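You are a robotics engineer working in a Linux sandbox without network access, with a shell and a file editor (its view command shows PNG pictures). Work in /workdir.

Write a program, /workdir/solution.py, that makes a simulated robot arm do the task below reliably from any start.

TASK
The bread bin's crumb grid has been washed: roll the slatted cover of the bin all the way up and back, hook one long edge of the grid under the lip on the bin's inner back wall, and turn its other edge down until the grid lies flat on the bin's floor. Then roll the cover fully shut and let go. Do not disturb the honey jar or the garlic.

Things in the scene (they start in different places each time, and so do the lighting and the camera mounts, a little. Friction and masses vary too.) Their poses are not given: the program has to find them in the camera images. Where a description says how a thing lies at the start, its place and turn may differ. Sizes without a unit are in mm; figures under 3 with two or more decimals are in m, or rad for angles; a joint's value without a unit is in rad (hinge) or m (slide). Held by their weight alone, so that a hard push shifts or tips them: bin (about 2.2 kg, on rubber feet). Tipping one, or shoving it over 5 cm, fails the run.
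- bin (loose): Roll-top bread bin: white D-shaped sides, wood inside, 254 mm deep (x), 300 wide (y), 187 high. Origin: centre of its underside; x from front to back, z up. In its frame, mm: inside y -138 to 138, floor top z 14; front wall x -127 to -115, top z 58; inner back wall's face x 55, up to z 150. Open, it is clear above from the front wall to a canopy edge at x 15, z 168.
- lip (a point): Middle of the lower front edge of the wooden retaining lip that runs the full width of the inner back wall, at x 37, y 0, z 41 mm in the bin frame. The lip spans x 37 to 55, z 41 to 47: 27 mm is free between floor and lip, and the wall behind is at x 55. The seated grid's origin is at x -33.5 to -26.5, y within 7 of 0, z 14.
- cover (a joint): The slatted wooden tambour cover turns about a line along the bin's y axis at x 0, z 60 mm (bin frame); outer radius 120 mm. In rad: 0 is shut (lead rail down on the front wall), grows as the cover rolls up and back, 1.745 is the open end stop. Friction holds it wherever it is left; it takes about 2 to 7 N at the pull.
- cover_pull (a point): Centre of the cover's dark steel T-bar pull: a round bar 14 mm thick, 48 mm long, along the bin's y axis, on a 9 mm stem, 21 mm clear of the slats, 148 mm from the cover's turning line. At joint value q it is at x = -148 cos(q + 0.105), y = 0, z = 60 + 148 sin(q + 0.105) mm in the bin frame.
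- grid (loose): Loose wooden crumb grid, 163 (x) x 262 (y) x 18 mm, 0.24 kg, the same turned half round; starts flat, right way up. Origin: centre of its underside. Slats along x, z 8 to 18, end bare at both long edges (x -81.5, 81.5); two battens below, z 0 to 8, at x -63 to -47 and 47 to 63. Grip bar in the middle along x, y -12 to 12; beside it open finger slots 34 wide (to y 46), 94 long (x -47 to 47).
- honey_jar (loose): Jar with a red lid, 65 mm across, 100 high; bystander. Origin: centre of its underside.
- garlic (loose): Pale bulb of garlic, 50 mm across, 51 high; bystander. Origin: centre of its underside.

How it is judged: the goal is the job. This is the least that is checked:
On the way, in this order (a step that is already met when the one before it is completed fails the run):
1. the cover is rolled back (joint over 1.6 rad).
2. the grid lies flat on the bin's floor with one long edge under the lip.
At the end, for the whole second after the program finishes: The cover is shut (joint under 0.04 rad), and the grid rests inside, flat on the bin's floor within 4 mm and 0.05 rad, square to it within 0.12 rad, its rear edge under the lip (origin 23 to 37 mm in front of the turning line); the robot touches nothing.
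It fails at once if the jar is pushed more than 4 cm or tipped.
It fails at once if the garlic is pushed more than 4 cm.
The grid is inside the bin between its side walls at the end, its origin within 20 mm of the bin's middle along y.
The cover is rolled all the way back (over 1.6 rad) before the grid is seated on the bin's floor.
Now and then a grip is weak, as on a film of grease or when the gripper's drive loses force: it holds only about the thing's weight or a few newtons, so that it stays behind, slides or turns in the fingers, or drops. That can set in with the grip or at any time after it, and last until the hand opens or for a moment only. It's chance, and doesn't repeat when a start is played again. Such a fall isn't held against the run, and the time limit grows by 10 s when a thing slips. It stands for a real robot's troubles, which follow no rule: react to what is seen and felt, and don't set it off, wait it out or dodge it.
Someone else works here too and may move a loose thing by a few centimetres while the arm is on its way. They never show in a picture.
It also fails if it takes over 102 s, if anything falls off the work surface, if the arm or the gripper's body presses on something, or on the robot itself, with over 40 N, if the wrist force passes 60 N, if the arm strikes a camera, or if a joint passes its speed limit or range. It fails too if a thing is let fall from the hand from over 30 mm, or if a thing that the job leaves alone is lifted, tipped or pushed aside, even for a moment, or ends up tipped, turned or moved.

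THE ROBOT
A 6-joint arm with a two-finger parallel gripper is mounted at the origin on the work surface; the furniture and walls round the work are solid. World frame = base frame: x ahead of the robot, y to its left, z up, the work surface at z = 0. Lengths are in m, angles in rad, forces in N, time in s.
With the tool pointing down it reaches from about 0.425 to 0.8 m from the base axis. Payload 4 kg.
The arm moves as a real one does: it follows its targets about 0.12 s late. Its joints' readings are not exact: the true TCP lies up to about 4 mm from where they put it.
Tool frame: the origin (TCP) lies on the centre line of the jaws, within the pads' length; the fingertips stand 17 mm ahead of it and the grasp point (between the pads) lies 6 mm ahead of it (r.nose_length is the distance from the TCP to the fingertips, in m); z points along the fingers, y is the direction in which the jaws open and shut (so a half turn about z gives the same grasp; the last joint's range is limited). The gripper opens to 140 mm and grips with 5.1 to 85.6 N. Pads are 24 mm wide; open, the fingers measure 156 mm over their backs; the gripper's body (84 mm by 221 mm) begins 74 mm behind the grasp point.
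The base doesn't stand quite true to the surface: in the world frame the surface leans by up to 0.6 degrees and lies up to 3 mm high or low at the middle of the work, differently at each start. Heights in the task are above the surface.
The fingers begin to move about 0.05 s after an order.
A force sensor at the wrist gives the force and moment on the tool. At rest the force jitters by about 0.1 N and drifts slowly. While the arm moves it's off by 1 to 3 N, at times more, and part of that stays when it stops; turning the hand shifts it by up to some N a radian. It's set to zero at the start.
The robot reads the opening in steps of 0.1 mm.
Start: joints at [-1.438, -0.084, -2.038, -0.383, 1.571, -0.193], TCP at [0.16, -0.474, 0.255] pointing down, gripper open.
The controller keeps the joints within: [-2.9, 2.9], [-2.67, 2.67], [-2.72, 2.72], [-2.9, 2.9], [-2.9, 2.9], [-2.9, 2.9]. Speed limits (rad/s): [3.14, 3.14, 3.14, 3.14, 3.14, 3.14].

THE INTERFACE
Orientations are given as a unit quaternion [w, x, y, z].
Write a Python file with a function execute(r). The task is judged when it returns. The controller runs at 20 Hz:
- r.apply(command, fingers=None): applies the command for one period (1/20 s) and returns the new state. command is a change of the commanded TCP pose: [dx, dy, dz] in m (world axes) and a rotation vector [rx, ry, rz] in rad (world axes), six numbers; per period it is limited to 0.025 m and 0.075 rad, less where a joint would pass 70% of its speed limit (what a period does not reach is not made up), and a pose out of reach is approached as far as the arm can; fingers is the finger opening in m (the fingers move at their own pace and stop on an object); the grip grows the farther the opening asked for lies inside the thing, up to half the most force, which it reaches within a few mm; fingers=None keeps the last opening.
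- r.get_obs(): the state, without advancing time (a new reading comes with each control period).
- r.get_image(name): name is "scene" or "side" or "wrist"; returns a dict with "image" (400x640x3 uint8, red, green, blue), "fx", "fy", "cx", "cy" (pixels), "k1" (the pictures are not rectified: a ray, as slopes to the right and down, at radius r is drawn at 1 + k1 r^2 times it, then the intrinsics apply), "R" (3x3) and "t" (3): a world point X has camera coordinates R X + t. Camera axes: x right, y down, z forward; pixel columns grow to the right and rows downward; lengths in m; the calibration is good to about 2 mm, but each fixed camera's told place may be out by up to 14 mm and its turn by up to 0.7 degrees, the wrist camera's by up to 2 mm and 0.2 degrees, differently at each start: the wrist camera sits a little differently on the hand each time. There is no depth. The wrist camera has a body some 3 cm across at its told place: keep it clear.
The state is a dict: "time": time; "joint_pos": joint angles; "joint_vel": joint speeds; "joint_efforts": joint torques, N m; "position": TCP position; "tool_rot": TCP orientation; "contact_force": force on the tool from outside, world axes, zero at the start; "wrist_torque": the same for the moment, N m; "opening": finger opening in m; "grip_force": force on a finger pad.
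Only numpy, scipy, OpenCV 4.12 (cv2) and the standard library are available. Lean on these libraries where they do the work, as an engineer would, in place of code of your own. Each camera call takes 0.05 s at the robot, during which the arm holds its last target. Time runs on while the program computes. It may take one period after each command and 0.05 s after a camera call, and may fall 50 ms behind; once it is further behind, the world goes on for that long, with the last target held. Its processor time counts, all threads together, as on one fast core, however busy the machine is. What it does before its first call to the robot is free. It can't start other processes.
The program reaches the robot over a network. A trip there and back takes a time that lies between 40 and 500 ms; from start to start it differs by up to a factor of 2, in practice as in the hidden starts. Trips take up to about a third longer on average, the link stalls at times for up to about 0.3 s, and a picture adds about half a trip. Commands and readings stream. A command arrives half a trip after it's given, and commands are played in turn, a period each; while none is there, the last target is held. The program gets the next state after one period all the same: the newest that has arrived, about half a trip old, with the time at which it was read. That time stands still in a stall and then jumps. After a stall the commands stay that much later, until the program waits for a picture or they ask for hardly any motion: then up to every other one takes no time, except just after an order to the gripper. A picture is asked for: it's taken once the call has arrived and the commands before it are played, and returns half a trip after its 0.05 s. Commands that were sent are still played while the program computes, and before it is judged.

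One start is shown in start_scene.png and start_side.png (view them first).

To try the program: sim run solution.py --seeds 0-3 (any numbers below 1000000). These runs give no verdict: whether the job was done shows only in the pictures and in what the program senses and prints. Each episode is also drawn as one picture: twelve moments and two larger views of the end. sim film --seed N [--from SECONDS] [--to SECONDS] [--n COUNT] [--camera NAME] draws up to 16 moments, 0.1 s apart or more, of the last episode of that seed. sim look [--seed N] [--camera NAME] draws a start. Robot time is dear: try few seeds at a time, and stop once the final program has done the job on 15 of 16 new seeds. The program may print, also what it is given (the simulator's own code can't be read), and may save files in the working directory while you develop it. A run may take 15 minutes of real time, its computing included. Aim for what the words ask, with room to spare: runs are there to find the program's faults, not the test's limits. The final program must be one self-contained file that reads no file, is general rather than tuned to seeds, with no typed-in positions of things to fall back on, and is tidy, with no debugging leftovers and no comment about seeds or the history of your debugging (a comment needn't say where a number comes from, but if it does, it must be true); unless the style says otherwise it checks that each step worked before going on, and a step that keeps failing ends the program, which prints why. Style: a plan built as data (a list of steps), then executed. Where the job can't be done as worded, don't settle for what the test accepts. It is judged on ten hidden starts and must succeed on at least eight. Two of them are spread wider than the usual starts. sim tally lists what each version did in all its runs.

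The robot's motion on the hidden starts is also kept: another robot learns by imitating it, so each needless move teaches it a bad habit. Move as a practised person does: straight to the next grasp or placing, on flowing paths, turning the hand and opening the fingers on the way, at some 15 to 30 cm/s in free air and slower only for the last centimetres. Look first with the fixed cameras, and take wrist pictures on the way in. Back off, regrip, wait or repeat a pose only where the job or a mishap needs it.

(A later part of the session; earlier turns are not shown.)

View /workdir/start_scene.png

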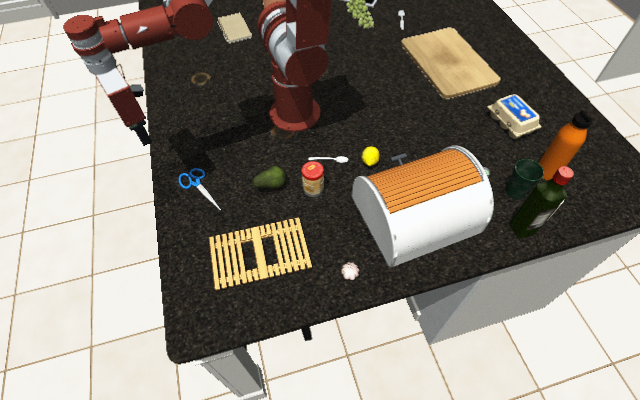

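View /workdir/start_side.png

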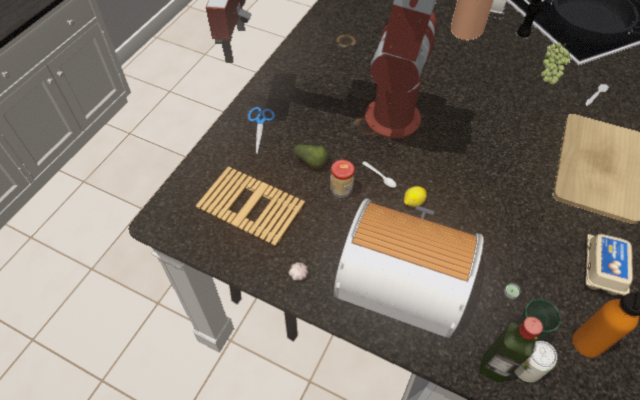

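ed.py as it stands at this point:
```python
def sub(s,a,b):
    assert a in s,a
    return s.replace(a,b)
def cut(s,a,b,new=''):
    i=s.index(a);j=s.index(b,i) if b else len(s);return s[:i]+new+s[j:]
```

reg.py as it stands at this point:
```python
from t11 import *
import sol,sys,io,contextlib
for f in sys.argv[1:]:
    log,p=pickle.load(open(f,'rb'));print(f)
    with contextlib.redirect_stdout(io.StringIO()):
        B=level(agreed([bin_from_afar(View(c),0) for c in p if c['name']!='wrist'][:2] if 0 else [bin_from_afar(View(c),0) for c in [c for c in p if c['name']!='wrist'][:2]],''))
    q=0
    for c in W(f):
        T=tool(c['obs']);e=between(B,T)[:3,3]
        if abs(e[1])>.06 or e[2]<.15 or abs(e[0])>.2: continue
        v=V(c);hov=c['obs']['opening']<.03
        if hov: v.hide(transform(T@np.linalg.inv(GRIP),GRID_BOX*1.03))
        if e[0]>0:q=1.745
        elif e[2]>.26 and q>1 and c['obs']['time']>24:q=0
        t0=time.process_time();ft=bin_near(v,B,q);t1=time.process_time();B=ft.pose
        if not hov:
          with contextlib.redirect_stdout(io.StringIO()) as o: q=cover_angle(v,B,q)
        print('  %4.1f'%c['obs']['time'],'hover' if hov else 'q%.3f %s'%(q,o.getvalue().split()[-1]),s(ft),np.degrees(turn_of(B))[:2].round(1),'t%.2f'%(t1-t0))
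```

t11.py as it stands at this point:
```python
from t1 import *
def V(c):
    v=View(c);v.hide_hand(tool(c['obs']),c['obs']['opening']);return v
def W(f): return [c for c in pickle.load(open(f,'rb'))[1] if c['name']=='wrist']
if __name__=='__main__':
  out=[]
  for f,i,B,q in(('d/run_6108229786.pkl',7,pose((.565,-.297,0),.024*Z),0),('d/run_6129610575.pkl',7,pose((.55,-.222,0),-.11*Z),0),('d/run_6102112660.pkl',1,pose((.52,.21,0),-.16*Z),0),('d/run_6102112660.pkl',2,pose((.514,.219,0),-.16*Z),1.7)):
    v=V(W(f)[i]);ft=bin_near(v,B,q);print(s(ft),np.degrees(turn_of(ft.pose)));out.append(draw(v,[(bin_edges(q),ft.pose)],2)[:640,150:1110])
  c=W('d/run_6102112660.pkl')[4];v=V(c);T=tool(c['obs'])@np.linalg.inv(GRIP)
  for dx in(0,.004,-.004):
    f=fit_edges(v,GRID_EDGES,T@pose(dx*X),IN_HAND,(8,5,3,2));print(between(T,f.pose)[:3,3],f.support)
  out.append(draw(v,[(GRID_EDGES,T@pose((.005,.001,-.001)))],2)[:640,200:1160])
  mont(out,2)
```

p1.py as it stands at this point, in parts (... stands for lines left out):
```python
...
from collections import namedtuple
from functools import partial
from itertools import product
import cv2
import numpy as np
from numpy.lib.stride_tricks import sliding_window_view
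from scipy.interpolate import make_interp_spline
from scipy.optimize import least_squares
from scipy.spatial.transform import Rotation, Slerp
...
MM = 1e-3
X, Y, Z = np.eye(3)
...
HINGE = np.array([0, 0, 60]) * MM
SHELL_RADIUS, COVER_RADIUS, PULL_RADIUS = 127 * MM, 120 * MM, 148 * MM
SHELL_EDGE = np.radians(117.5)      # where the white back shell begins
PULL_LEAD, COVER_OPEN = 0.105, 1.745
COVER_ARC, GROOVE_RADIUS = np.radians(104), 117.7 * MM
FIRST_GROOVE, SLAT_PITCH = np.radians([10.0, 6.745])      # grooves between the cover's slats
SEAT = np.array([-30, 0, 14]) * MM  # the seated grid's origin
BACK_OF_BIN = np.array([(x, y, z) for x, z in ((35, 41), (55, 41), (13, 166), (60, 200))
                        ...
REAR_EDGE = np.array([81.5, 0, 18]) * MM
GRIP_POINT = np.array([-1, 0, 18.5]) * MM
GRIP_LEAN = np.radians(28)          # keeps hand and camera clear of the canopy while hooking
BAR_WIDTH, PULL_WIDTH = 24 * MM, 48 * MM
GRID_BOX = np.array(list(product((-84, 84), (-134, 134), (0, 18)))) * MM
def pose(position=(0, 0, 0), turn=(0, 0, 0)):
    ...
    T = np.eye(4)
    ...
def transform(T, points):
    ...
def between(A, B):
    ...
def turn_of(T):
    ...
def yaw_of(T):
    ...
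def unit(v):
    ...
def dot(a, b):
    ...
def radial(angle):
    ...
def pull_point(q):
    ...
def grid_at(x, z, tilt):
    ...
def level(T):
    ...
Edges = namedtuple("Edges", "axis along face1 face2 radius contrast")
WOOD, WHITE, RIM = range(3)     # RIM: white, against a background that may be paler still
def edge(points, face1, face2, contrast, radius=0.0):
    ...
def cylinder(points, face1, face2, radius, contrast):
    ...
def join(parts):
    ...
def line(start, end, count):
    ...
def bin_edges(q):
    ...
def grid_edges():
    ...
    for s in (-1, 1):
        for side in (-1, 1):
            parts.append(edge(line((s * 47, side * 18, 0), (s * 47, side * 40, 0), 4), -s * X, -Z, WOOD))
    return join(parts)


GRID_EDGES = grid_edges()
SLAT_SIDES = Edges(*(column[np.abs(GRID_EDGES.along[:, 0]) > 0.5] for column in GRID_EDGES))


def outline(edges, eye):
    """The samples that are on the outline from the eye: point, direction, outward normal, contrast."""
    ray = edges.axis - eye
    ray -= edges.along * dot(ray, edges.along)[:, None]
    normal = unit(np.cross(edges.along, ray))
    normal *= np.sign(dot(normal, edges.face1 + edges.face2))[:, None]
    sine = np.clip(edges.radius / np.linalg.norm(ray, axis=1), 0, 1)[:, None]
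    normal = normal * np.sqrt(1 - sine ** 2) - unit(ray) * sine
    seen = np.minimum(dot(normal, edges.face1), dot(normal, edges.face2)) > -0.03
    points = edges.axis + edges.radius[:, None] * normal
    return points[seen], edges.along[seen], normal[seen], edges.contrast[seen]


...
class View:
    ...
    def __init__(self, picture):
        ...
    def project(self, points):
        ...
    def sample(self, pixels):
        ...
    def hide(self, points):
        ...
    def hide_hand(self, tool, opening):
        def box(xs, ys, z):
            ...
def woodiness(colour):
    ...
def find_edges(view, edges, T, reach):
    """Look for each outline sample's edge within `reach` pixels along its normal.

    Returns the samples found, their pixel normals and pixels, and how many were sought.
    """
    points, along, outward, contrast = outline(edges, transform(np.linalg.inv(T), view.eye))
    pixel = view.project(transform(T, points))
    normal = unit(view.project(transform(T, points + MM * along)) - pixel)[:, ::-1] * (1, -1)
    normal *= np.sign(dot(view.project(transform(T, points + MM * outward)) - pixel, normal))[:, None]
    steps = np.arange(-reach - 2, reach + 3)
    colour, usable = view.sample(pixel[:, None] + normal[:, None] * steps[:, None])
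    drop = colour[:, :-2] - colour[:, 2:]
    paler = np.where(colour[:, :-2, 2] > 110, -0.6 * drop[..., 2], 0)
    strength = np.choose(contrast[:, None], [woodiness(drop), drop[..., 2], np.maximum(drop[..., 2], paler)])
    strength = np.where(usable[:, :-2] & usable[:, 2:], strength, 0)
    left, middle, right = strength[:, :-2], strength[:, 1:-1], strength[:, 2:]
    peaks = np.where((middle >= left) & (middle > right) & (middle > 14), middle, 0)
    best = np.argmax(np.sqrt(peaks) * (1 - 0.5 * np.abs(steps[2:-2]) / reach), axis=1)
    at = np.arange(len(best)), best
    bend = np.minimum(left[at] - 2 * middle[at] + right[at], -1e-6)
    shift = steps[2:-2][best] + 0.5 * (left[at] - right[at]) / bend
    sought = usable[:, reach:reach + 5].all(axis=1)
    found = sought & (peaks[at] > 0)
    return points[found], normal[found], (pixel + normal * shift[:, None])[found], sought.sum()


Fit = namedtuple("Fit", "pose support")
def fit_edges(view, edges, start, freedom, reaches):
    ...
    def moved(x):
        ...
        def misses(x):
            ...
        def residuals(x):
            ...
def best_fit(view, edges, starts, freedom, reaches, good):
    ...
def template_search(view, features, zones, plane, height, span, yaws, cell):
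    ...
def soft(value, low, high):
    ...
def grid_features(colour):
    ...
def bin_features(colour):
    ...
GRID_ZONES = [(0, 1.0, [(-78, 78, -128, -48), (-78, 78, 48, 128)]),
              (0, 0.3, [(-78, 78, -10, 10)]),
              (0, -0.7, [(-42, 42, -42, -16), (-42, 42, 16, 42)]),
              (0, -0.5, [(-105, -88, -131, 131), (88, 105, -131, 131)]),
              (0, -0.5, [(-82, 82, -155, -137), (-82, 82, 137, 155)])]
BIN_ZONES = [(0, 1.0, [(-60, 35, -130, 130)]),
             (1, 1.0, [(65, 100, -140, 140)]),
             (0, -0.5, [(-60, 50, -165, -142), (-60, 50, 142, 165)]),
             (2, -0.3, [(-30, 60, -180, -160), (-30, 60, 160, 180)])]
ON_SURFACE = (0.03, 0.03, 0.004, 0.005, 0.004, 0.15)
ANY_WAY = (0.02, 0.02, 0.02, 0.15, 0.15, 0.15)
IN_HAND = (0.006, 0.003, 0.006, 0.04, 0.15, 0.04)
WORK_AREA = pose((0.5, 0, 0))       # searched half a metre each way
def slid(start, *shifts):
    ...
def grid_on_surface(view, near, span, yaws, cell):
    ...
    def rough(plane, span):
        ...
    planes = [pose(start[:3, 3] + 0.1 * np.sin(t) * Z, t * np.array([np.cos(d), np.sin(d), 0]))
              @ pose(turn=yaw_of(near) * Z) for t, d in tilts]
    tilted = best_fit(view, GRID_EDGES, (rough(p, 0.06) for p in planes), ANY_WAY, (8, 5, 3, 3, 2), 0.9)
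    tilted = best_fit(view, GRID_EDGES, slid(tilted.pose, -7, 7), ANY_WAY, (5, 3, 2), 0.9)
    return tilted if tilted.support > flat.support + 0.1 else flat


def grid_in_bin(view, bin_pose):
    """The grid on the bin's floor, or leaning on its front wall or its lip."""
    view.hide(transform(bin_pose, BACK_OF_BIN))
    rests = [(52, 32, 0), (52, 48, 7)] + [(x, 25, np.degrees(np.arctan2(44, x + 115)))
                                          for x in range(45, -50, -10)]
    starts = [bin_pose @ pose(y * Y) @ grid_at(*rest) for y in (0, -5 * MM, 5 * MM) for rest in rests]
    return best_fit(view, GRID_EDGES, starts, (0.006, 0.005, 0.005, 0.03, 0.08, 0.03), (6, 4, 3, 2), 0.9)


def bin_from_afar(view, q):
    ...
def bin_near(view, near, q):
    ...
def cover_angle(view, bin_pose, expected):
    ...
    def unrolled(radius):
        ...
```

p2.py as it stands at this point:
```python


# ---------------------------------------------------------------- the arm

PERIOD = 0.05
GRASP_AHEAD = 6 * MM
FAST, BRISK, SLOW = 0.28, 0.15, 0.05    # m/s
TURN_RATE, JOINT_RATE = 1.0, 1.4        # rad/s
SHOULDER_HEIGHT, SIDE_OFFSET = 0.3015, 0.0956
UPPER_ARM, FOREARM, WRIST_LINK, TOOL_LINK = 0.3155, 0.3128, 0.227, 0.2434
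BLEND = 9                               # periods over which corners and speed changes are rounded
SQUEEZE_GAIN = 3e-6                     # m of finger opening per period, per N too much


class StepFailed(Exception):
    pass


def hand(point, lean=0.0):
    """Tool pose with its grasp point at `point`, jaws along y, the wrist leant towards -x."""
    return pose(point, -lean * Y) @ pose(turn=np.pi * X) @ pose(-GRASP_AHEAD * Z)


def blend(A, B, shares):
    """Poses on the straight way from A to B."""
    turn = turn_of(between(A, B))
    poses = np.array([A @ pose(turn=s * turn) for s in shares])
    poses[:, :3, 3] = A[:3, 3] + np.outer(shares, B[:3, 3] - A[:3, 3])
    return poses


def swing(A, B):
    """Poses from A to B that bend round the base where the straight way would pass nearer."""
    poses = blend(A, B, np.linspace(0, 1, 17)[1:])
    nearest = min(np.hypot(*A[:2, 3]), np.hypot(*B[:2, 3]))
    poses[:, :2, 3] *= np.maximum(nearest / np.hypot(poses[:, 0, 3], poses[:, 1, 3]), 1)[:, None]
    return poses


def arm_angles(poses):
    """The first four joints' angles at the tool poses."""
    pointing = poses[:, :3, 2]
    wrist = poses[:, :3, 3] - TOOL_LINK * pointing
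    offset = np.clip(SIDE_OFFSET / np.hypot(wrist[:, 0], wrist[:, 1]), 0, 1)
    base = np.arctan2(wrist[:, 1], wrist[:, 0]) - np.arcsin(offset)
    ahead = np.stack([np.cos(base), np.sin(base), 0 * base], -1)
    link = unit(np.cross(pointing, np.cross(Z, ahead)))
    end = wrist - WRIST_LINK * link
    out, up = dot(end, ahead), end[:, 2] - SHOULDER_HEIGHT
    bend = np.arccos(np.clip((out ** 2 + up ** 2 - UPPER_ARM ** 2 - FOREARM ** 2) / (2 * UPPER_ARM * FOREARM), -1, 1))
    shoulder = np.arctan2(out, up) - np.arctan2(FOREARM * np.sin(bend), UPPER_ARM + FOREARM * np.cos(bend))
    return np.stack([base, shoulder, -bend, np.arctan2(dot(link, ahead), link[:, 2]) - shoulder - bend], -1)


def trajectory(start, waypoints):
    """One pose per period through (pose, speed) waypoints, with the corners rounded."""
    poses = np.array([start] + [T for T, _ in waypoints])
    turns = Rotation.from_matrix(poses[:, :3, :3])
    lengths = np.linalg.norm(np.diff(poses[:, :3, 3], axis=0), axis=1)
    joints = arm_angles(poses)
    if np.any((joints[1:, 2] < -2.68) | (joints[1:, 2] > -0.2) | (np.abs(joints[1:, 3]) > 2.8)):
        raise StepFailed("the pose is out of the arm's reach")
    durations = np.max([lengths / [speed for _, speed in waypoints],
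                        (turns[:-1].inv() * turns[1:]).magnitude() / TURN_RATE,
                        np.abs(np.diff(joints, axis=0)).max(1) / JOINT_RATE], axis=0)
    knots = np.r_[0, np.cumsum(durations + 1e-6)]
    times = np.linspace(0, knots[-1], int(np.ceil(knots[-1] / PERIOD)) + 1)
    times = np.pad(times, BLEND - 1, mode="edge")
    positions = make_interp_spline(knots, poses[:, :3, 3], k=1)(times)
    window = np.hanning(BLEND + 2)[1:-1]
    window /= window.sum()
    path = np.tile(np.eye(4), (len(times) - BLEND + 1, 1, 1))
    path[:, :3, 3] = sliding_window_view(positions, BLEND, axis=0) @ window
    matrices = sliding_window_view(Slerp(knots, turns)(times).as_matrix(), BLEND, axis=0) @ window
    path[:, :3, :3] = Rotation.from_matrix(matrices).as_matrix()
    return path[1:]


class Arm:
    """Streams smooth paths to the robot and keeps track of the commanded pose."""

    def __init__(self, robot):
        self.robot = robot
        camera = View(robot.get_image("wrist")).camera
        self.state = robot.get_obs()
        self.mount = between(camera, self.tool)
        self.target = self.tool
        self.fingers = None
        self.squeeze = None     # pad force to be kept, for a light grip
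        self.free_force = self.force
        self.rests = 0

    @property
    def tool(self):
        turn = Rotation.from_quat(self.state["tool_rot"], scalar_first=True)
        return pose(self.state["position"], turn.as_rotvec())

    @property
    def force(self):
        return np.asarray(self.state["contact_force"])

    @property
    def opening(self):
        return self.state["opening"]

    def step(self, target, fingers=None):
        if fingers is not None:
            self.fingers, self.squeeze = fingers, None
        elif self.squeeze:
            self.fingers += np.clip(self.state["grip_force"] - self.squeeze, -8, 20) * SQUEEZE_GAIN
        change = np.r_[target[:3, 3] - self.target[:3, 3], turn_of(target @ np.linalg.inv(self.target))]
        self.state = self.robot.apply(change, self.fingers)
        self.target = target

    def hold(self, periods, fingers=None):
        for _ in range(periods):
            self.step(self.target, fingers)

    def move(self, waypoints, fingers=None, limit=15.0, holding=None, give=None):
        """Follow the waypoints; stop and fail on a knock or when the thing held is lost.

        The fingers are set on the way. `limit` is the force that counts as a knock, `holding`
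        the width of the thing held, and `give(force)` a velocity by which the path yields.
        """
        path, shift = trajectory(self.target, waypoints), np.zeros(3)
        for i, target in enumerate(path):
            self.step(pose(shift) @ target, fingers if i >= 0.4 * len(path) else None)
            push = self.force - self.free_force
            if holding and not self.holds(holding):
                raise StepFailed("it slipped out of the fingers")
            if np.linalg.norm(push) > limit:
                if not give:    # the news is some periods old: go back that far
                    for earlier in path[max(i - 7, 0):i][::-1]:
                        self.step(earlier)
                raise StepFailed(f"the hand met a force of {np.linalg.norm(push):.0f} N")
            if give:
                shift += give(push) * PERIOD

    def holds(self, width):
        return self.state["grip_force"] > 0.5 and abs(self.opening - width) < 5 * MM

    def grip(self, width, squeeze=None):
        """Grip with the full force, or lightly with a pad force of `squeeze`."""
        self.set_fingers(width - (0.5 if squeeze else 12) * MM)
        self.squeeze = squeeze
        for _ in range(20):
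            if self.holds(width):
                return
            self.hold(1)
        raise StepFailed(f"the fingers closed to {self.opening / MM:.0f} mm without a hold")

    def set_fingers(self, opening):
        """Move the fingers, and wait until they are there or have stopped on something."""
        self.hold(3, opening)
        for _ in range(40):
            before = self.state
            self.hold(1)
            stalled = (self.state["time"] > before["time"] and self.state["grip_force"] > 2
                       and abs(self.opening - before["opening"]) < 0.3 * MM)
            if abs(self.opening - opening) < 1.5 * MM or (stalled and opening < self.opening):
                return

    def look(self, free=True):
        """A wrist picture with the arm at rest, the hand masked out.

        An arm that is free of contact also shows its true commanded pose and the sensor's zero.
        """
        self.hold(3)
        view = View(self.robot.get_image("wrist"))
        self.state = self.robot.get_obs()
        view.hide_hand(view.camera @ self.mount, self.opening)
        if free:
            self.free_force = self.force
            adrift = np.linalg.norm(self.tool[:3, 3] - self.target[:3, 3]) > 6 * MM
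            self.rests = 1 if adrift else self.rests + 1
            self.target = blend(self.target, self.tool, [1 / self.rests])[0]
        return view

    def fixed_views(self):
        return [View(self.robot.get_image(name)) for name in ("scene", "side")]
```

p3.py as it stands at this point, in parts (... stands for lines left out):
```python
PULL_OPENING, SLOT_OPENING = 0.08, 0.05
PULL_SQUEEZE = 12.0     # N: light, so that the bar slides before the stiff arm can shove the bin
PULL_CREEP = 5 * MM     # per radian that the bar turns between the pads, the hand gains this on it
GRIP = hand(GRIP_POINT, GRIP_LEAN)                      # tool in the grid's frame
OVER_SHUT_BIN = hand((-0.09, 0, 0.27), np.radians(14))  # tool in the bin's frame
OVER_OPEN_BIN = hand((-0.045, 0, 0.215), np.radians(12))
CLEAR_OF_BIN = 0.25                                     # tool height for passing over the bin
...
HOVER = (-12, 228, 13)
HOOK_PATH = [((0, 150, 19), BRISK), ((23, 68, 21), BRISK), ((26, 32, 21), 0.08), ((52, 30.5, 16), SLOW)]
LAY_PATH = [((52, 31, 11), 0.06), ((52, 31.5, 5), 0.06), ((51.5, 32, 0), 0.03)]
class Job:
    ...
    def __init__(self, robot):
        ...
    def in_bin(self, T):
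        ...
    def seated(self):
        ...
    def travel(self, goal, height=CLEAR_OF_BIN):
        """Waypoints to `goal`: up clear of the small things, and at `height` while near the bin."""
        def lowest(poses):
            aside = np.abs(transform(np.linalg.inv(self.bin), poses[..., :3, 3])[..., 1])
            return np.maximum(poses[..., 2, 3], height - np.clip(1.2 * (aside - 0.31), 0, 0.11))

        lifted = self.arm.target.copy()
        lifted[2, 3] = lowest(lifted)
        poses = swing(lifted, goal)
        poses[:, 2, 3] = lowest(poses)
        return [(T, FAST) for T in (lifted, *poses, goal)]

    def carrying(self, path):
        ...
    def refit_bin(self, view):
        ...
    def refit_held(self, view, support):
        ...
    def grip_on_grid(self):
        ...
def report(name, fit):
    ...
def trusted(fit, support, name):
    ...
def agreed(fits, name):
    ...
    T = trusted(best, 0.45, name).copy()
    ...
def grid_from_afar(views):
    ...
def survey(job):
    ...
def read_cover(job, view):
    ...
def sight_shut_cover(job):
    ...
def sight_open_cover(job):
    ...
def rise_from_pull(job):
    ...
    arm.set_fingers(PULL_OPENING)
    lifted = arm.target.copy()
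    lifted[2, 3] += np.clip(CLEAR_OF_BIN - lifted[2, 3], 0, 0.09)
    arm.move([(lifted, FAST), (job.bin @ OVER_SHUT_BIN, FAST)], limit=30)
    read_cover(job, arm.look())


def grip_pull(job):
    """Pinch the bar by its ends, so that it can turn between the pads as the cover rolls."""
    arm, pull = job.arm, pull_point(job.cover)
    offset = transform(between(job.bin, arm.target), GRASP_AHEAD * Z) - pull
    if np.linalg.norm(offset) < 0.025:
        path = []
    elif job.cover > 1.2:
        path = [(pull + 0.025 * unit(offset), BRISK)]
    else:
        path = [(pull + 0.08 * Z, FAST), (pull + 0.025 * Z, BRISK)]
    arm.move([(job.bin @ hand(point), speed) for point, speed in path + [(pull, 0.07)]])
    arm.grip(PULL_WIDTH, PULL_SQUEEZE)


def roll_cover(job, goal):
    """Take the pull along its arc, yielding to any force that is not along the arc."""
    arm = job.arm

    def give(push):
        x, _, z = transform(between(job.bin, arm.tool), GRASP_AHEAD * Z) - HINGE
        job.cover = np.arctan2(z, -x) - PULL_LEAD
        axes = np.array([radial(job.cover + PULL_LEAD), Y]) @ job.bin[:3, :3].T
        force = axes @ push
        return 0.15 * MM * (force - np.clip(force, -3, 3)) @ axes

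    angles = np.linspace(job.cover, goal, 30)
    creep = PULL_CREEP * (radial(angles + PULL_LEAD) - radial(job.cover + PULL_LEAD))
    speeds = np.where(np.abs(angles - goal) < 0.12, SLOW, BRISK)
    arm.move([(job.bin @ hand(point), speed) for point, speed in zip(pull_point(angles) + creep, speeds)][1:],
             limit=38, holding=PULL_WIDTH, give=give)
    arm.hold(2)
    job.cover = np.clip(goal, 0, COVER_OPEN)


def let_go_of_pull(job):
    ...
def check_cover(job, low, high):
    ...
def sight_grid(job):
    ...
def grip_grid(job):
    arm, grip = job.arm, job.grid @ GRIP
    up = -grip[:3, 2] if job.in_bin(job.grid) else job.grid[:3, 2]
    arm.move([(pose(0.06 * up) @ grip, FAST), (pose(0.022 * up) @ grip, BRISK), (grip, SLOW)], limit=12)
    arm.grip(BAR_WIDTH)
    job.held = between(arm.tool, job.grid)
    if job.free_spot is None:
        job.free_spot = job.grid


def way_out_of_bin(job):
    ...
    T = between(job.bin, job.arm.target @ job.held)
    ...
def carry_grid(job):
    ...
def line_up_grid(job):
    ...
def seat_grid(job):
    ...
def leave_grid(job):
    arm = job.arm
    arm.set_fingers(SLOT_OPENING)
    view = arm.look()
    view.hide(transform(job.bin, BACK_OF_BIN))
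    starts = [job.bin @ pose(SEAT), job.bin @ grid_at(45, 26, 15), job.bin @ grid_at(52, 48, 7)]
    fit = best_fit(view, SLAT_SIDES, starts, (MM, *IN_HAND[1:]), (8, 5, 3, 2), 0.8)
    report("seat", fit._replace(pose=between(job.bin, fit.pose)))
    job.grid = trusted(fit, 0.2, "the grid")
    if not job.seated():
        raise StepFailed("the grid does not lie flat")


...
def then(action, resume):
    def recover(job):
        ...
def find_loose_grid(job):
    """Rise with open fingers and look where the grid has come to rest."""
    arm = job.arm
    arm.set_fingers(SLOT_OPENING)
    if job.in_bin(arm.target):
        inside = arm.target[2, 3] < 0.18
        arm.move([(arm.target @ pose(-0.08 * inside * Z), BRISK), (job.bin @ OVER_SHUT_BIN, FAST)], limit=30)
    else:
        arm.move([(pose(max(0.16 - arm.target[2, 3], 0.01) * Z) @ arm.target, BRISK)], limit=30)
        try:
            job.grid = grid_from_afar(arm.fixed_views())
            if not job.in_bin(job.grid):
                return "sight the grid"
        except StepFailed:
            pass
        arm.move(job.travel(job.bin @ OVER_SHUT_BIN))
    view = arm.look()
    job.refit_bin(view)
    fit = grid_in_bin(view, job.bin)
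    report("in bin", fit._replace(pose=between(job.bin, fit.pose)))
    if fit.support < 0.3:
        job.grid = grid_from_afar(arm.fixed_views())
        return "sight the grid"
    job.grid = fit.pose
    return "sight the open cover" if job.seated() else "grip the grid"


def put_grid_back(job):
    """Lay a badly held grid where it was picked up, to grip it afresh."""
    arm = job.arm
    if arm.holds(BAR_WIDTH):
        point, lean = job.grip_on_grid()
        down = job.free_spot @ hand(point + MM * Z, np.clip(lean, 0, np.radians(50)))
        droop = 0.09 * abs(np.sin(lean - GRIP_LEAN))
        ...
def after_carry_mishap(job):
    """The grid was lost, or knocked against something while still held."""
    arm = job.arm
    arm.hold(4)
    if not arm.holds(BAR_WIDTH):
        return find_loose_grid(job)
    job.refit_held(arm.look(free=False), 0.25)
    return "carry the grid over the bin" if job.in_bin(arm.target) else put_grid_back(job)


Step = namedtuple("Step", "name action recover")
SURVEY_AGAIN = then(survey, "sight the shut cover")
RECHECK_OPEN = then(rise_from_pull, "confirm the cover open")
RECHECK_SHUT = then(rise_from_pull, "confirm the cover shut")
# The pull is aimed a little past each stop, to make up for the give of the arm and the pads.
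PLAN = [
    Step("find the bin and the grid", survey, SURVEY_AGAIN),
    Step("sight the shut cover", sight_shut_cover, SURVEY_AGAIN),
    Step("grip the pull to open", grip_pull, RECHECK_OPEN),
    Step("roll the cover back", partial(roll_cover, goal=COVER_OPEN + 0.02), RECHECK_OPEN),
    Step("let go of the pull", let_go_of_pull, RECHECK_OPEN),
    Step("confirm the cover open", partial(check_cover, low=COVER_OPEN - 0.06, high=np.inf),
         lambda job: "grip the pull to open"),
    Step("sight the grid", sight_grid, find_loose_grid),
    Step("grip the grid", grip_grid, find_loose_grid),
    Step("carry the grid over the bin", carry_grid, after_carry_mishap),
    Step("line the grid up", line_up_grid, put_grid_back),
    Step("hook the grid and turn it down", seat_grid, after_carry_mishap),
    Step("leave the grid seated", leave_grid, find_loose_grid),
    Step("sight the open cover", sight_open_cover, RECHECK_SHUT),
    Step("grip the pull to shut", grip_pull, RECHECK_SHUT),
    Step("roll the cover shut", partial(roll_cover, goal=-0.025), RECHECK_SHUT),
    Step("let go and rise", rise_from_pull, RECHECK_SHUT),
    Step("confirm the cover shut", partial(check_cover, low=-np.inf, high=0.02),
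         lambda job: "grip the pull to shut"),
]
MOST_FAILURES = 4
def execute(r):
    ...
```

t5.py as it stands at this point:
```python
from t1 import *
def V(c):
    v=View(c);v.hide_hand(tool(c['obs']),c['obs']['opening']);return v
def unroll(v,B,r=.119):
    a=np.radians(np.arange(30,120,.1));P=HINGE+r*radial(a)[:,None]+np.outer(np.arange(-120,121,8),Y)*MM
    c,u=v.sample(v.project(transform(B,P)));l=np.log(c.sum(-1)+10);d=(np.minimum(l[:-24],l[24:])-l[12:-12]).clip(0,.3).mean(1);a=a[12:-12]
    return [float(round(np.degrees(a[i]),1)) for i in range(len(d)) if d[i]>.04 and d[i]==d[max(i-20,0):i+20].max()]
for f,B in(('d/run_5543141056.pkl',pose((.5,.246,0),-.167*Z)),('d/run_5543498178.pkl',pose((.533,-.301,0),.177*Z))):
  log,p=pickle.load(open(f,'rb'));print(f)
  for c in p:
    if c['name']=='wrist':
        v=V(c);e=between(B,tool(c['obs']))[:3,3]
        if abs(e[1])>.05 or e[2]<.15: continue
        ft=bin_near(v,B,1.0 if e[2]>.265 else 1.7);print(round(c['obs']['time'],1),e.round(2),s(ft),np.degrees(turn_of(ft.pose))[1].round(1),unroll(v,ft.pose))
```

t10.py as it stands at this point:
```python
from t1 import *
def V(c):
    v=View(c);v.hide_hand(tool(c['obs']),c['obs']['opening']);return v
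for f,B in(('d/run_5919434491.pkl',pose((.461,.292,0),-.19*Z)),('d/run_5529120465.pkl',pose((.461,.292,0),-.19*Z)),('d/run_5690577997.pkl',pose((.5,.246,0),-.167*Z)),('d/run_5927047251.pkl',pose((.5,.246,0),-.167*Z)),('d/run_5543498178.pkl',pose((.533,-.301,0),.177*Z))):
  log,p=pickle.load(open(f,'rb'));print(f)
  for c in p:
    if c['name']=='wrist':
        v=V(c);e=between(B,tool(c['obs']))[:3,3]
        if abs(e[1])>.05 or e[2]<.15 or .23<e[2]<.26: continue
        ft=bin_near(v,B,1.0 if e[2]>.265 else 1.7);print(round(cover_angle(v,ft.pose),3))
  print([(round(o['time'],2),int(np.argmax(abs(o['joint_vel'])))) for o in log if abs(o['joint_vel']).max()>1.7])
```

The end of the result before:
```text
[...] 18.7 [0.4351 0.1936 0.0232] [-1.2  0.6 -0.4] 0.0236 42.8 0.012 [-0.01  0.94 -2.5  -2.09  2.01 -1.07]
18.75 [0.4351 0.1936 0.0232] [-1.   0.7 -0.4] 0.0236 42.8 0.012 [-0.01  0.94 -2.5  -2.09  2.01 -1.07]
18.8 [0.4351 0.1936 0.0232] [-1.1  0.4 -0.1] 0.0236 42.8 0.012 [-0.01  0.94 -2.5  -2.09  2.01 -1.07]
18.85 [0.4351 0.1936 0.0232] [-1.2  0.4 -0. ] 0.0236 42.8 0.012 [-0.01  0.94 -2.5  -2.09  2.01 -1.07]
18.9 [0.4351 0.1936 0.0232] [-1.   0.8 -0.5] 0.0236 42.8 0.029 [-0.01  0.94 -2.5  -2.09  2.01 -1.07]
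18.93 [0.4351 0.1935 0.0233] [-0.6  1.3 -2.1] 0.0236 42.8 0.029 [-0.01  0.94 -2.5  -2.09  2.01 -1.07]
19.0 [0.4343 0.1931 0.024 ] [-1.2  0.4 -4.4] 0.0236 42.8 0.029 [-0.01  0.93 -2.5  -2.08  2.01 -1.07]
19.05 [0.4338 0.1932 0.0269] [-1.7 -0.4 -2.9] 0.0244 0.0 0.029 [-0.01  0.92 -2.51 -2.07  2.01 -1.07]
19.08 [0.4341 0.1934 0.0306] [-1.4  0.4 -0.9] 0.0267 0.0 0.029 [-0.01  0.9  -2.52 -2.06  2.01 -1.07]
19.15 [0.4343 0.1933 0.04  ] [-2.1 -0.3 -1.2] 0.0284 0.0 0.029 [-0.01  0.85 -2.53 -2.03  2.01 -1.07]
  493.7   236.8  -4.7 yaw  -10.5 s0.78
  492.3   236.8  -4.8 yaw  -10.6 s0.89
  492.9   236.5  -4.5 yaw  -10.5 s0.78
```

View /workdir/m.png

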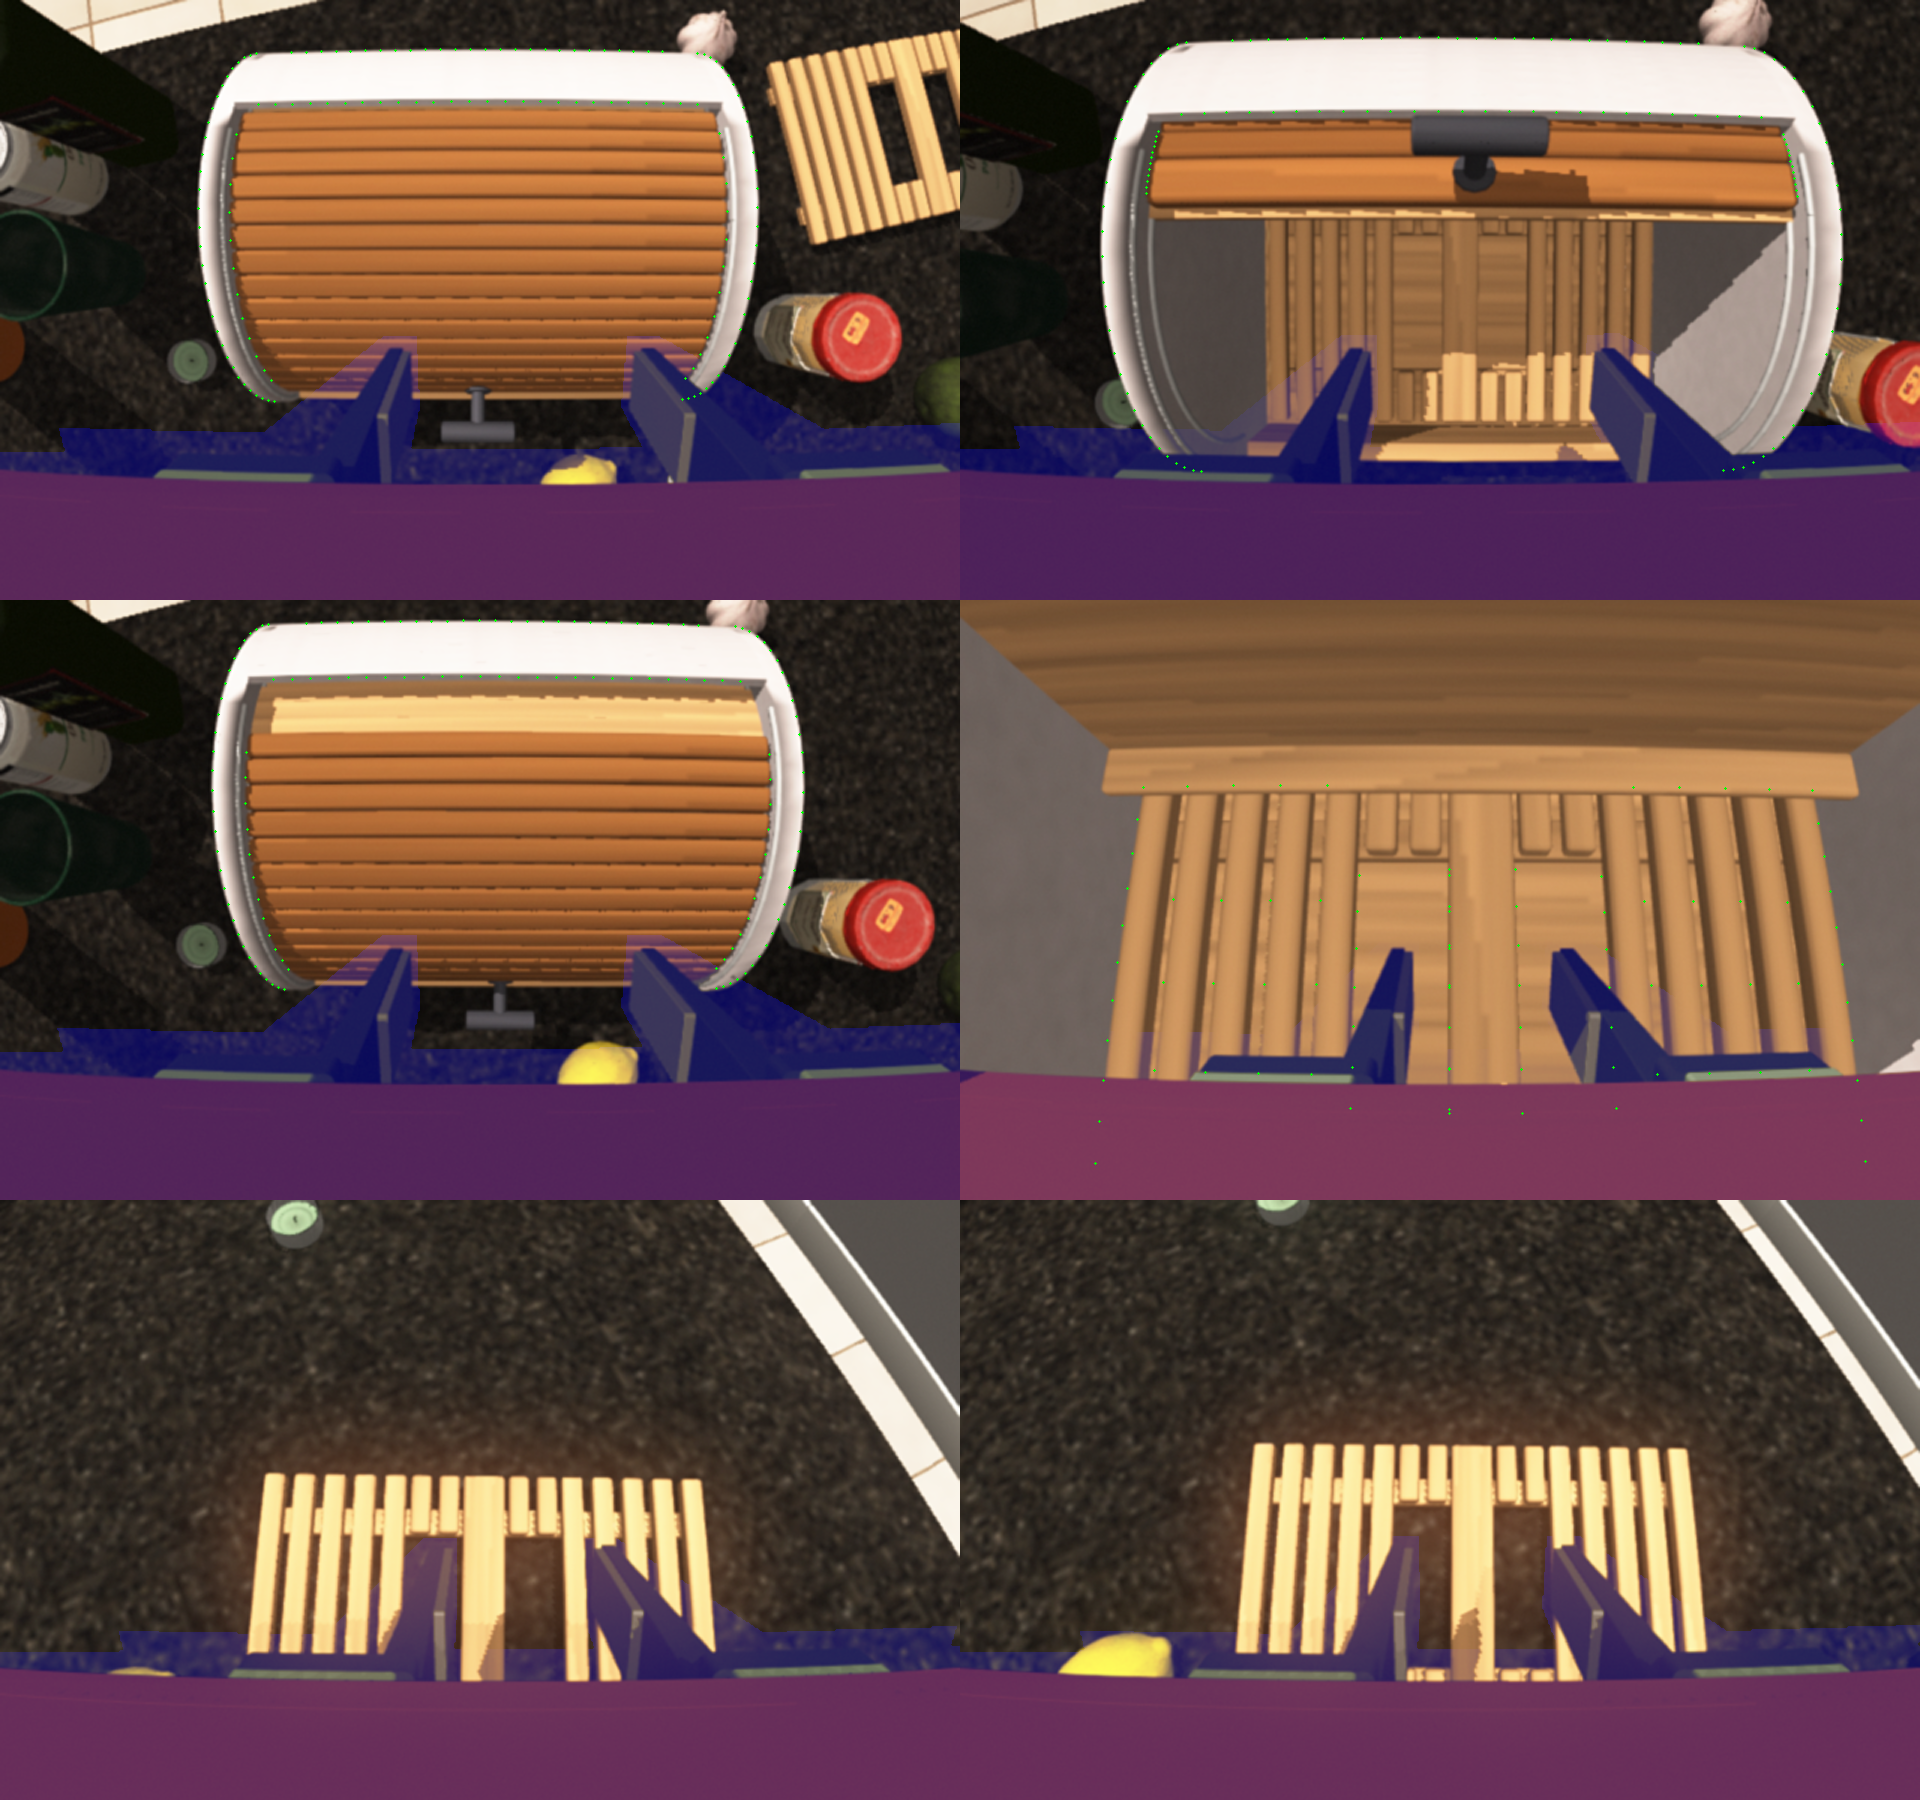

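```bash
cd /workdir; python3 - <<'E'
from ed import *
s=open('p1.py').read()
s=sub(s,"    strength = np.choose(contrast[:, None], [woodiness(drop), drop[..., 2], np.maximum(drop[..., 2], paler)])\n",
"""    whiteness = 200 * colour[..., 2] / (colour[..., 0] + 10)
    strength = np.choose(contrast[:, None], [woodiness(drop), whiteness[:, :-2] - whiteness[:, 2:],
                                             np.maximum(drop[..., 2], paler)])
""")
s=cut(s,"SLAT_SIDES =","\n\n\ndef outline","GRID_SIDES = join([edge(line((-75, s * 131, 18), (75, s * 131, 18), 30), s * Y, Z, WOOD, MM) for s in (-1, 1)])")
s=sub(s,"def grid_in_bin(view, bin_pose):\n    \"\"\"The grid on the bin's floor, or leaning on its front wall or its lip.\"\"\"","def grid_in_bin(view, bin_pose):\n    \"\"\"The grid on the bin's floor, or leaning on its front wall or its lip.\"\"\"")
open('p1.py','w').write(s)
s=open('p2.py').read()
s=sub(s,"def trajectory(",'''def unfolded(poses):
    """The poses, moved away from the base as far as the elbow needs not to fold up."""
    poses = poses.copy()
    for _ in range(12):
        tight = arm_angles(poses)[:, 2] < -2.58
        poses[tight, :2, 3] += 4 * MM * unit(poses[tight, :2, 3])
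    return poses


def trajectory(''')
open('p2.py','w').write(s)
s=open('p3.py').read()
s=sub(s,"for T in (lifted, *poses, goal)]","for T in unfolded(np.array([lifted, *poses, goal]))]")
s=sub(s,"best_fit(view, SLAT_SIDES, starts, (MM, *IN_HAND[1:]), (8, 5, 3, 2), 0.8)","best_fit(view, GRID_SIDES, starts, (MM, 0.005, 0.005, 0.005, 0.05, 0.02), (12, 6, 3, 2), 0.8)")
s=sub(s,'trusted(fit, 0.2, "the grid")','trusted(fit, 0.4, "the grid")')
s=sub(s,"< 8 * MM","< 12 * MM")
s=sub(s,"    arm, pull = job.arm, pull_point(job.cover)\n","    # The creep takes the bar up the pads as the cover shuts, so there it starts nearer the tips.\n    arm, pull = job.arm, pull_point(job.cover) + rise * Z\n")
s=sub(s,"def grip_pull(job):","def grip_pull(job, rise):")
s=sub(s,'"grip the pull to open", grip_pull,','"grip the pull to open", partial(grip_pull, rise=0.0),')
s=sub(s,'"grip the pull to shut", grip_pull,','"grip the pull to shut", partial(grip_pull, rise=2 * MM),')
s=cut(s,"    creep = PULL_CREEP","    arm.hold(2)",'''    arc = (PULL_RADIUS + PULL_CREEP) * radial(angles + PULL_LEAD) @ job.bin[:3, :3].T
    speeds = np.where(np.abs(angles - goal) < 0.12, SLOW, BRISK)
    arm.move([(pose(point - arc[0]) @ arm.target, speed) for point, speed in zip(arc, speeds)][1:],
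             limit=38, holding=PULL_WIDTH, give=give)
''')
s=sub(s,'''    job.grid = fit.pose
    return "sight the open cover" if job.seated() else "grip the grid"
''','''    job.grid = fit.pose
    if not job.seated():
        arm.move([(job.grid @ GRIP @ pose(-0.06 * Z), FAST)])
        view = arm.look()
        view.hide(transform(job.bin, BACK_OF_BIN))
        starts = [T @ pose(turn=turn * Y) for turn in (0, -0.08, 0.08) for T in slid(job.grid, -7, 7)]
        fit = best_fit(view, GRID_EDGES, starts, ANY_WAY, (12, 8, 5, 3, 2), 0.8)
        report("closer", fit._replace(pose=between(job.bin, fit.pose)))
        job.grid = trusted(fit, 0.3, "the grid")
    return "sight the open cover" if job.seated() else "grip the grid"
''')
s=sub(s,"    arm.move([(pose(0.06 * up) @ grip, FAST), (pose(0.022 * up) @ grip, BRISK), (grip, SLOW)], limit=12)","    above, near = unfolded(np.array([pose(0.06 * up) @ grip]))[0], pose(0.022 * up) @ grip\n    arm.move([(above, FAST), (near, BRISK), (grip, SLOW)], limit=12)")
open('p3.py','w').write(s)
E
cat p1.py p2.py p3.py > sol.py; OMP_NUM_THREADS=1 python3 reg.py d/run_6562851016.pkl $(grep -o "d/run.*pkl" o.txt) d/run_5924982986.pkl d/run_5927047251.pkl | cut -c1-90
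cat > t13.py <<'E'
from t11 import *
import glob,io,contextlib
for f in sorted(glob.glob('d/run_6*.pkl')):
    log,p=pickle.load(open(f,'rb'))
    with contextlib.redirect_stdout(io.StringIO()):
        B=level(agreed([bin_from_afar(View(c),0) for c in [c for c in p if c['name']!='wrist'][:2]],''))
    P=W(f);B=bin_near(V(P[1]),B,0).pose
    for c in P[2:]:
        e=between(B,tool(c['obs']))[:3,3]
        if abs(e[1])<.03 and e[0]>0.02 and e[2]>.18: B=bin_near(V(c),B,1.74).pose
        if abs(e[1])<.03 and e[2]<.06:
            v=V(c);v.hide(transform(B,BACK_OF_BIN))
            ft=best_fit(v,GRID_SIDES,[B@pose(SEAT),B@grid_at(45,26,15),B@grid_at(52,48,7)],(MM,.005,.005,.005,.05,.02),(12,6,3,2),.8);report(f,ft._replace(pose=between(B,ft.pose)))
B=pose((.5,.246,0),-.167*Z);v=V(W('d/run_5543141056.pkl')[2]);print('empty',grid_in_bin(v,bin_near(v,B,1.7).pose).support)
B=pose((.461,.292,0),-.19*Z);v=V(W('d/run_5529120465.pkl')[2]);print('empty',grid_in_bin(v,bin_near(v,B,1.7).pose).support)
E
python3 t13.py
```

```text
d/run_6562851016.pkl
   4.5 q0.256 0.205   494.2   236.4  -4.6 yaw  -10.7 s0.95 [-0.2 -0.4] t0.04
  10.1 q1.127 1.125   493.5   236.2  -4.5 yaw  -10.6 s0.89 [-0.3 -0.5] t0.01
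  14.4 q1.745 1.745   493.4   236.6  -5.6 yaw  -10.7 s0.93 [-0.3 -0.3] t0.01
  21.7 hover   493.5   236.4  -5.0 yaw  -10.5 s0.80 [-0.1 -0.5] t0.03
  27.5 q1.759 1.73   493.5   236.6  -4.7 yaw  -10.6 s0.85 [-0.2 -0.4] t0.01
  33.6 q0.003 -0.01   493.4   236.3  -4.6 yaw  -10.6 s0.98 [-0.2 -0.4] t0.01
d/run_6108229786.pkl
   2.9 q0.044 0.04   565.2  -299.3  -2.6 yaw    2.0 s0.88 [ 0.2 -0.6] t0.01
   8.5 q1.738 1.75   564.5  -297.2  -3.0 yaw    1.3 s0.96 [ 0.1 -0.5] t0.01
  16.4 hover   563.1  -297.5  -2.5 yaw    1.4 s0.65 [ 0.1 -0.3] t0.20
  22.2 q1.751 1.735   564.5  -297.2  -2.5 yaw    1.3 s0.83 [ 0.2 -0.6] t0.01
  28.5 q0.003 -0.005   563.7  -297.3  -2.6 yaw    1.3 s0.87 [ 0.2 -0.5] t0.01
  29.8 q0.000 -0.005   563.1  -297.4  -2.9 yaw    1.3 s0.76 [ 0.2 -0.3] t0.23
  34.6 q0.000 -0.005   563.1  -297.1  -2.9 yaw    1.2 s0.78 [ 0.2 -0.3] t0.24
  35.8 q0.003 -0.005   563.1  -297.2  -2.8 yaw    1.2 s0.71 [ 0.2 -0.3] t0.25
  40.7 q0.000 -0.005   562.6  -297.4  -2.9 yaw    1.2 s0.84 [ 0.1 -0.1] t0.01
  41.9 q0.000 -0.005   562.7  -297.3  -3.0 yaw    1.2 s0.79 [ 0.1 -0.2] t0.24
  46.7 q0.000 -0.005   563.0  -297.2  -2.8 yaw    1.3 s0.70 [ 0.1 -0.3] t0.24
d/run_6102112660.pkl
   4.8 q0.225 0.205   529.8   217.3   0.8 yaw   -9.3 s1.00 [-0.1 -0.2] t0.04
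  10.5 q1.726 1.745   514.0   219.4  -0.1 yaw   -9.2 s0.97 [-0.1  0.5] t0.04
  18.9 hover   515.4   219.2   0.2 yaw   -9.1 s0.94 [-0.1 -0.2] t0.01
  25.0 q1.747 1.725   514.7   219.3   0.6 yaw   -9.1 s0.93 [-0.1  0. ] t0.01
  31.5 q0.007 -0.005   514.8   219.3   0.9 yaw   -9.1 s0.97 [-0.1 -0.1] t0.01
d/run_6100067941.pkl
   2.8 q0.403 0.415   548.9  -317.9  -4.5 yaw   -4.9 s0.94 [ 0.3 -0.3] t0.04
   7.8 q1.734 1.75   548.1  -316.8  -5.7 yaw   -5.0 s0.94 [0.2 0.1] t0.01
  16.1 hover   548.9  -317.5  -5.1 yaw   -5.2 s0.85 [ 0.1 -0.4] t0.01
  21.8 q1.751 1.735   548.6  -317.1  -4.8 yaw   -5.2 s0.91 [ 0.2 -0.2] t0.01
  28.2 q0.000 -0.01   548.4  -317.3  -4.5 yaw   -5.1 s0.93 [ 0.2 -0.3] t0.01
d/run_6102541577.pkl
   5.2 q0.052 0.04   534.4   223.6   3.7 yaw   -2.7 s0.97 [ 0. -0.] t0.04
  10.8 q1.734 1.745   533.4   223.6   2.6 yaw   -2.7 s0.99 [-0.   0.5] t0.01
  18.5 hover   534.1   223.5   2.8 yaw   -2.7 s0.93 [-0.  -0.1] t0.01
  24.7 q1.753 1.735   533.5   223.6   3.4 yaw   -2.7 s0.94 [0.  0.1] t0.01
  31.2 q0.005 -0.005   533.5   223.5   3.7 yaw   -2.7 s0.96 [0. 0.] t0.01
d/run_6129610575.pkl
   3.2 q0.194 0.18   549.8  -223.2   0.1 yaw   -6.1 s0.97 [ 0.2 -0.5] t0.01
   8.4 q1.736 1.75   549.3  -222.0  -0.7 yaw   -6.2 s0.99 [ 0.1 -0.1] t0.01
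  16.6 hover   549.6  -222.5  -0.7 yaw   -6.5 s0.93 [ 0.  -0.5] t0.01
  22.6 q1.753 1.735   549.4  -222.2  -0.2 yaw   -6.4 s0.88 [ 0.1 -0.4] t0.01
  28.9 q0.005 -0.005   549.1  -222.3   0.2 yaw   -6.4 s0.96 [ 0.2 -0.5] t0.01
  30.2 q0.007 -0.005   548.8  -222.4   0.1 yaw   -6.3 s0.93 [ 0.2 -0.4] t0.01
  35.0 q0.005 -0.005   548.7  -222.5  -0.0 yaw   -6.3 s0.93 [ 0.1 -0.3] t0.01
  36.2 q0.007 -0.005   548.8  -222.4   0.0 yaw   -6.3 s0.90 [ 0.2 -0.4] t0.01
  41.1 q0.007 -0.005   548.6  -222.5  -0.0 yaw   -6.2 s0.94 [ 0.1 -0.3] t0.01
  42.2 q0.007 -0.005   548.4  -222.6  -0.1 yaw   -6.2 s0.96 [ 0.  -0.3] t0.01
  47.5 q0.007 -0.005   548.8  -222.4  -0.0 yaw   -6.3 s0.91 [ 0.1 -0.4] t0.01
d/run_6168779219.pkl
   4.9 q0.379 0.375   460.5   292.3   4.7 yaw  -10.9 s0.96 [ 0.2 -0.4] t0.01
   9.7 q1.738 1.745   460.3   292.0   3.7 yaw  -10.9 s0.98 [ 0.1 -0.1] t0.01
  17.3 hover   460.7   291.9   3.9 yaw  -11.0 s0.94 [ 0.  -0.4] t0.01
  23.1 q1.753 1.735   460.2   292.0   4.4 yaw  -11.0 s0.91 [ 0.1 -0.2] t0.01
  29.8 q0.003 -0.005   460.3   292.3   4.7 yaw  -10.9 s0.97 [ 0.2 -0.4] t0.01
d/run_5924982986.pkl
   2.9 q0.015 0.005   533.5  -304.6  -1.3 yaw   10.5 s0.93 [0.1 0.1] t0.03
   8.1 q1.736 1.745   531.5  -302.7  -1.5 yaw    9.8 s0.96 [-0.1  0.6] t0.01
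  16.9 hover   532.6  -302.6  -1.8 yaw    9.8 s0.93 [ 0.1 -0.1] t0.01
  22.2 q1.755 1.735   532.0  -302.5  -1.3 yaw    9.8 s0.90 [0.1 0.1] t0.01
  28.4 q0.005 -0.01   531.3  -302.1  -1.1 yaw    9.8 s0.92 [0.1 0.1] t0.01
d/run_5927047251.pkl
   5.0 q0.266 0.27   497.9   245.5   0.8 yaw   -9.4 s0.89 [ 0.1 -0.5] t0.04
  10.2 q1.738 1.745   497.4   245.6  -0.6 yaw   -9.3 s0.93 [ 0.1 -0.1] t0.01
  18.0 hover   498.6   245.0  -0.9 yaw   -9.4 s0.89 [ 0.1 -0.5] t0.01
  23.7 q1.751 1.735   497.7   245.6   0.4 yaw   -9.4 s0.83 [-0.  -0.3] t0.01
  30.2 q0.003 -0.005   497.8   245.5   0.8 yaw   -9.4 s0.93 [ 0.1 -0.5] t0.01
    d/run_6100067941.pkl [-30.   -0.7  15.4] [-0.   0.2 -0.2] 1.0
    d/run_6102112660.pkl [-30.    1.   14.8] [0.  0.1 0.2] 1.0
    d/run_6102541577.pkl [-30.    0.6  14.5] [ 0.   0.3 -0.1] 1.0
    d/run_6108229786.pkl [-30.   -0.7  14.9] [-0.   0.3  0. ] 1.0
    d/run_6129610575.pkl [-30.   -0.6  14.5] [-0.   0.2 -0.2] 1.0
    d/run_6168779219.pkl [-30.    2.3  14.1] [ 0.   0.1 -0. ] 1.0
    d/run_6379083645.pkl [-30.   -0.8  15.4] [-0.   0.1 -0.2] 1.0
    d/run_6415297679.pkl [-30.    1.5  14.4] [ 0.   0.3 -0. ] 1.0
    d/run_6508157637.pkl [-30.   -1.7  15. ] [-0.   0.4 -0.1] 1.0
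    d/run_6562851016.pkl [-30.   -0.1  14.2] [-0.   0.2  0. ] 1.0
    d/run_6589617550.pkl [-30.   -2.2  14.6] [-0.   0.1 -0.1] 1.0
empty 0.36036036036036034
empty 0.2556390977443609
```

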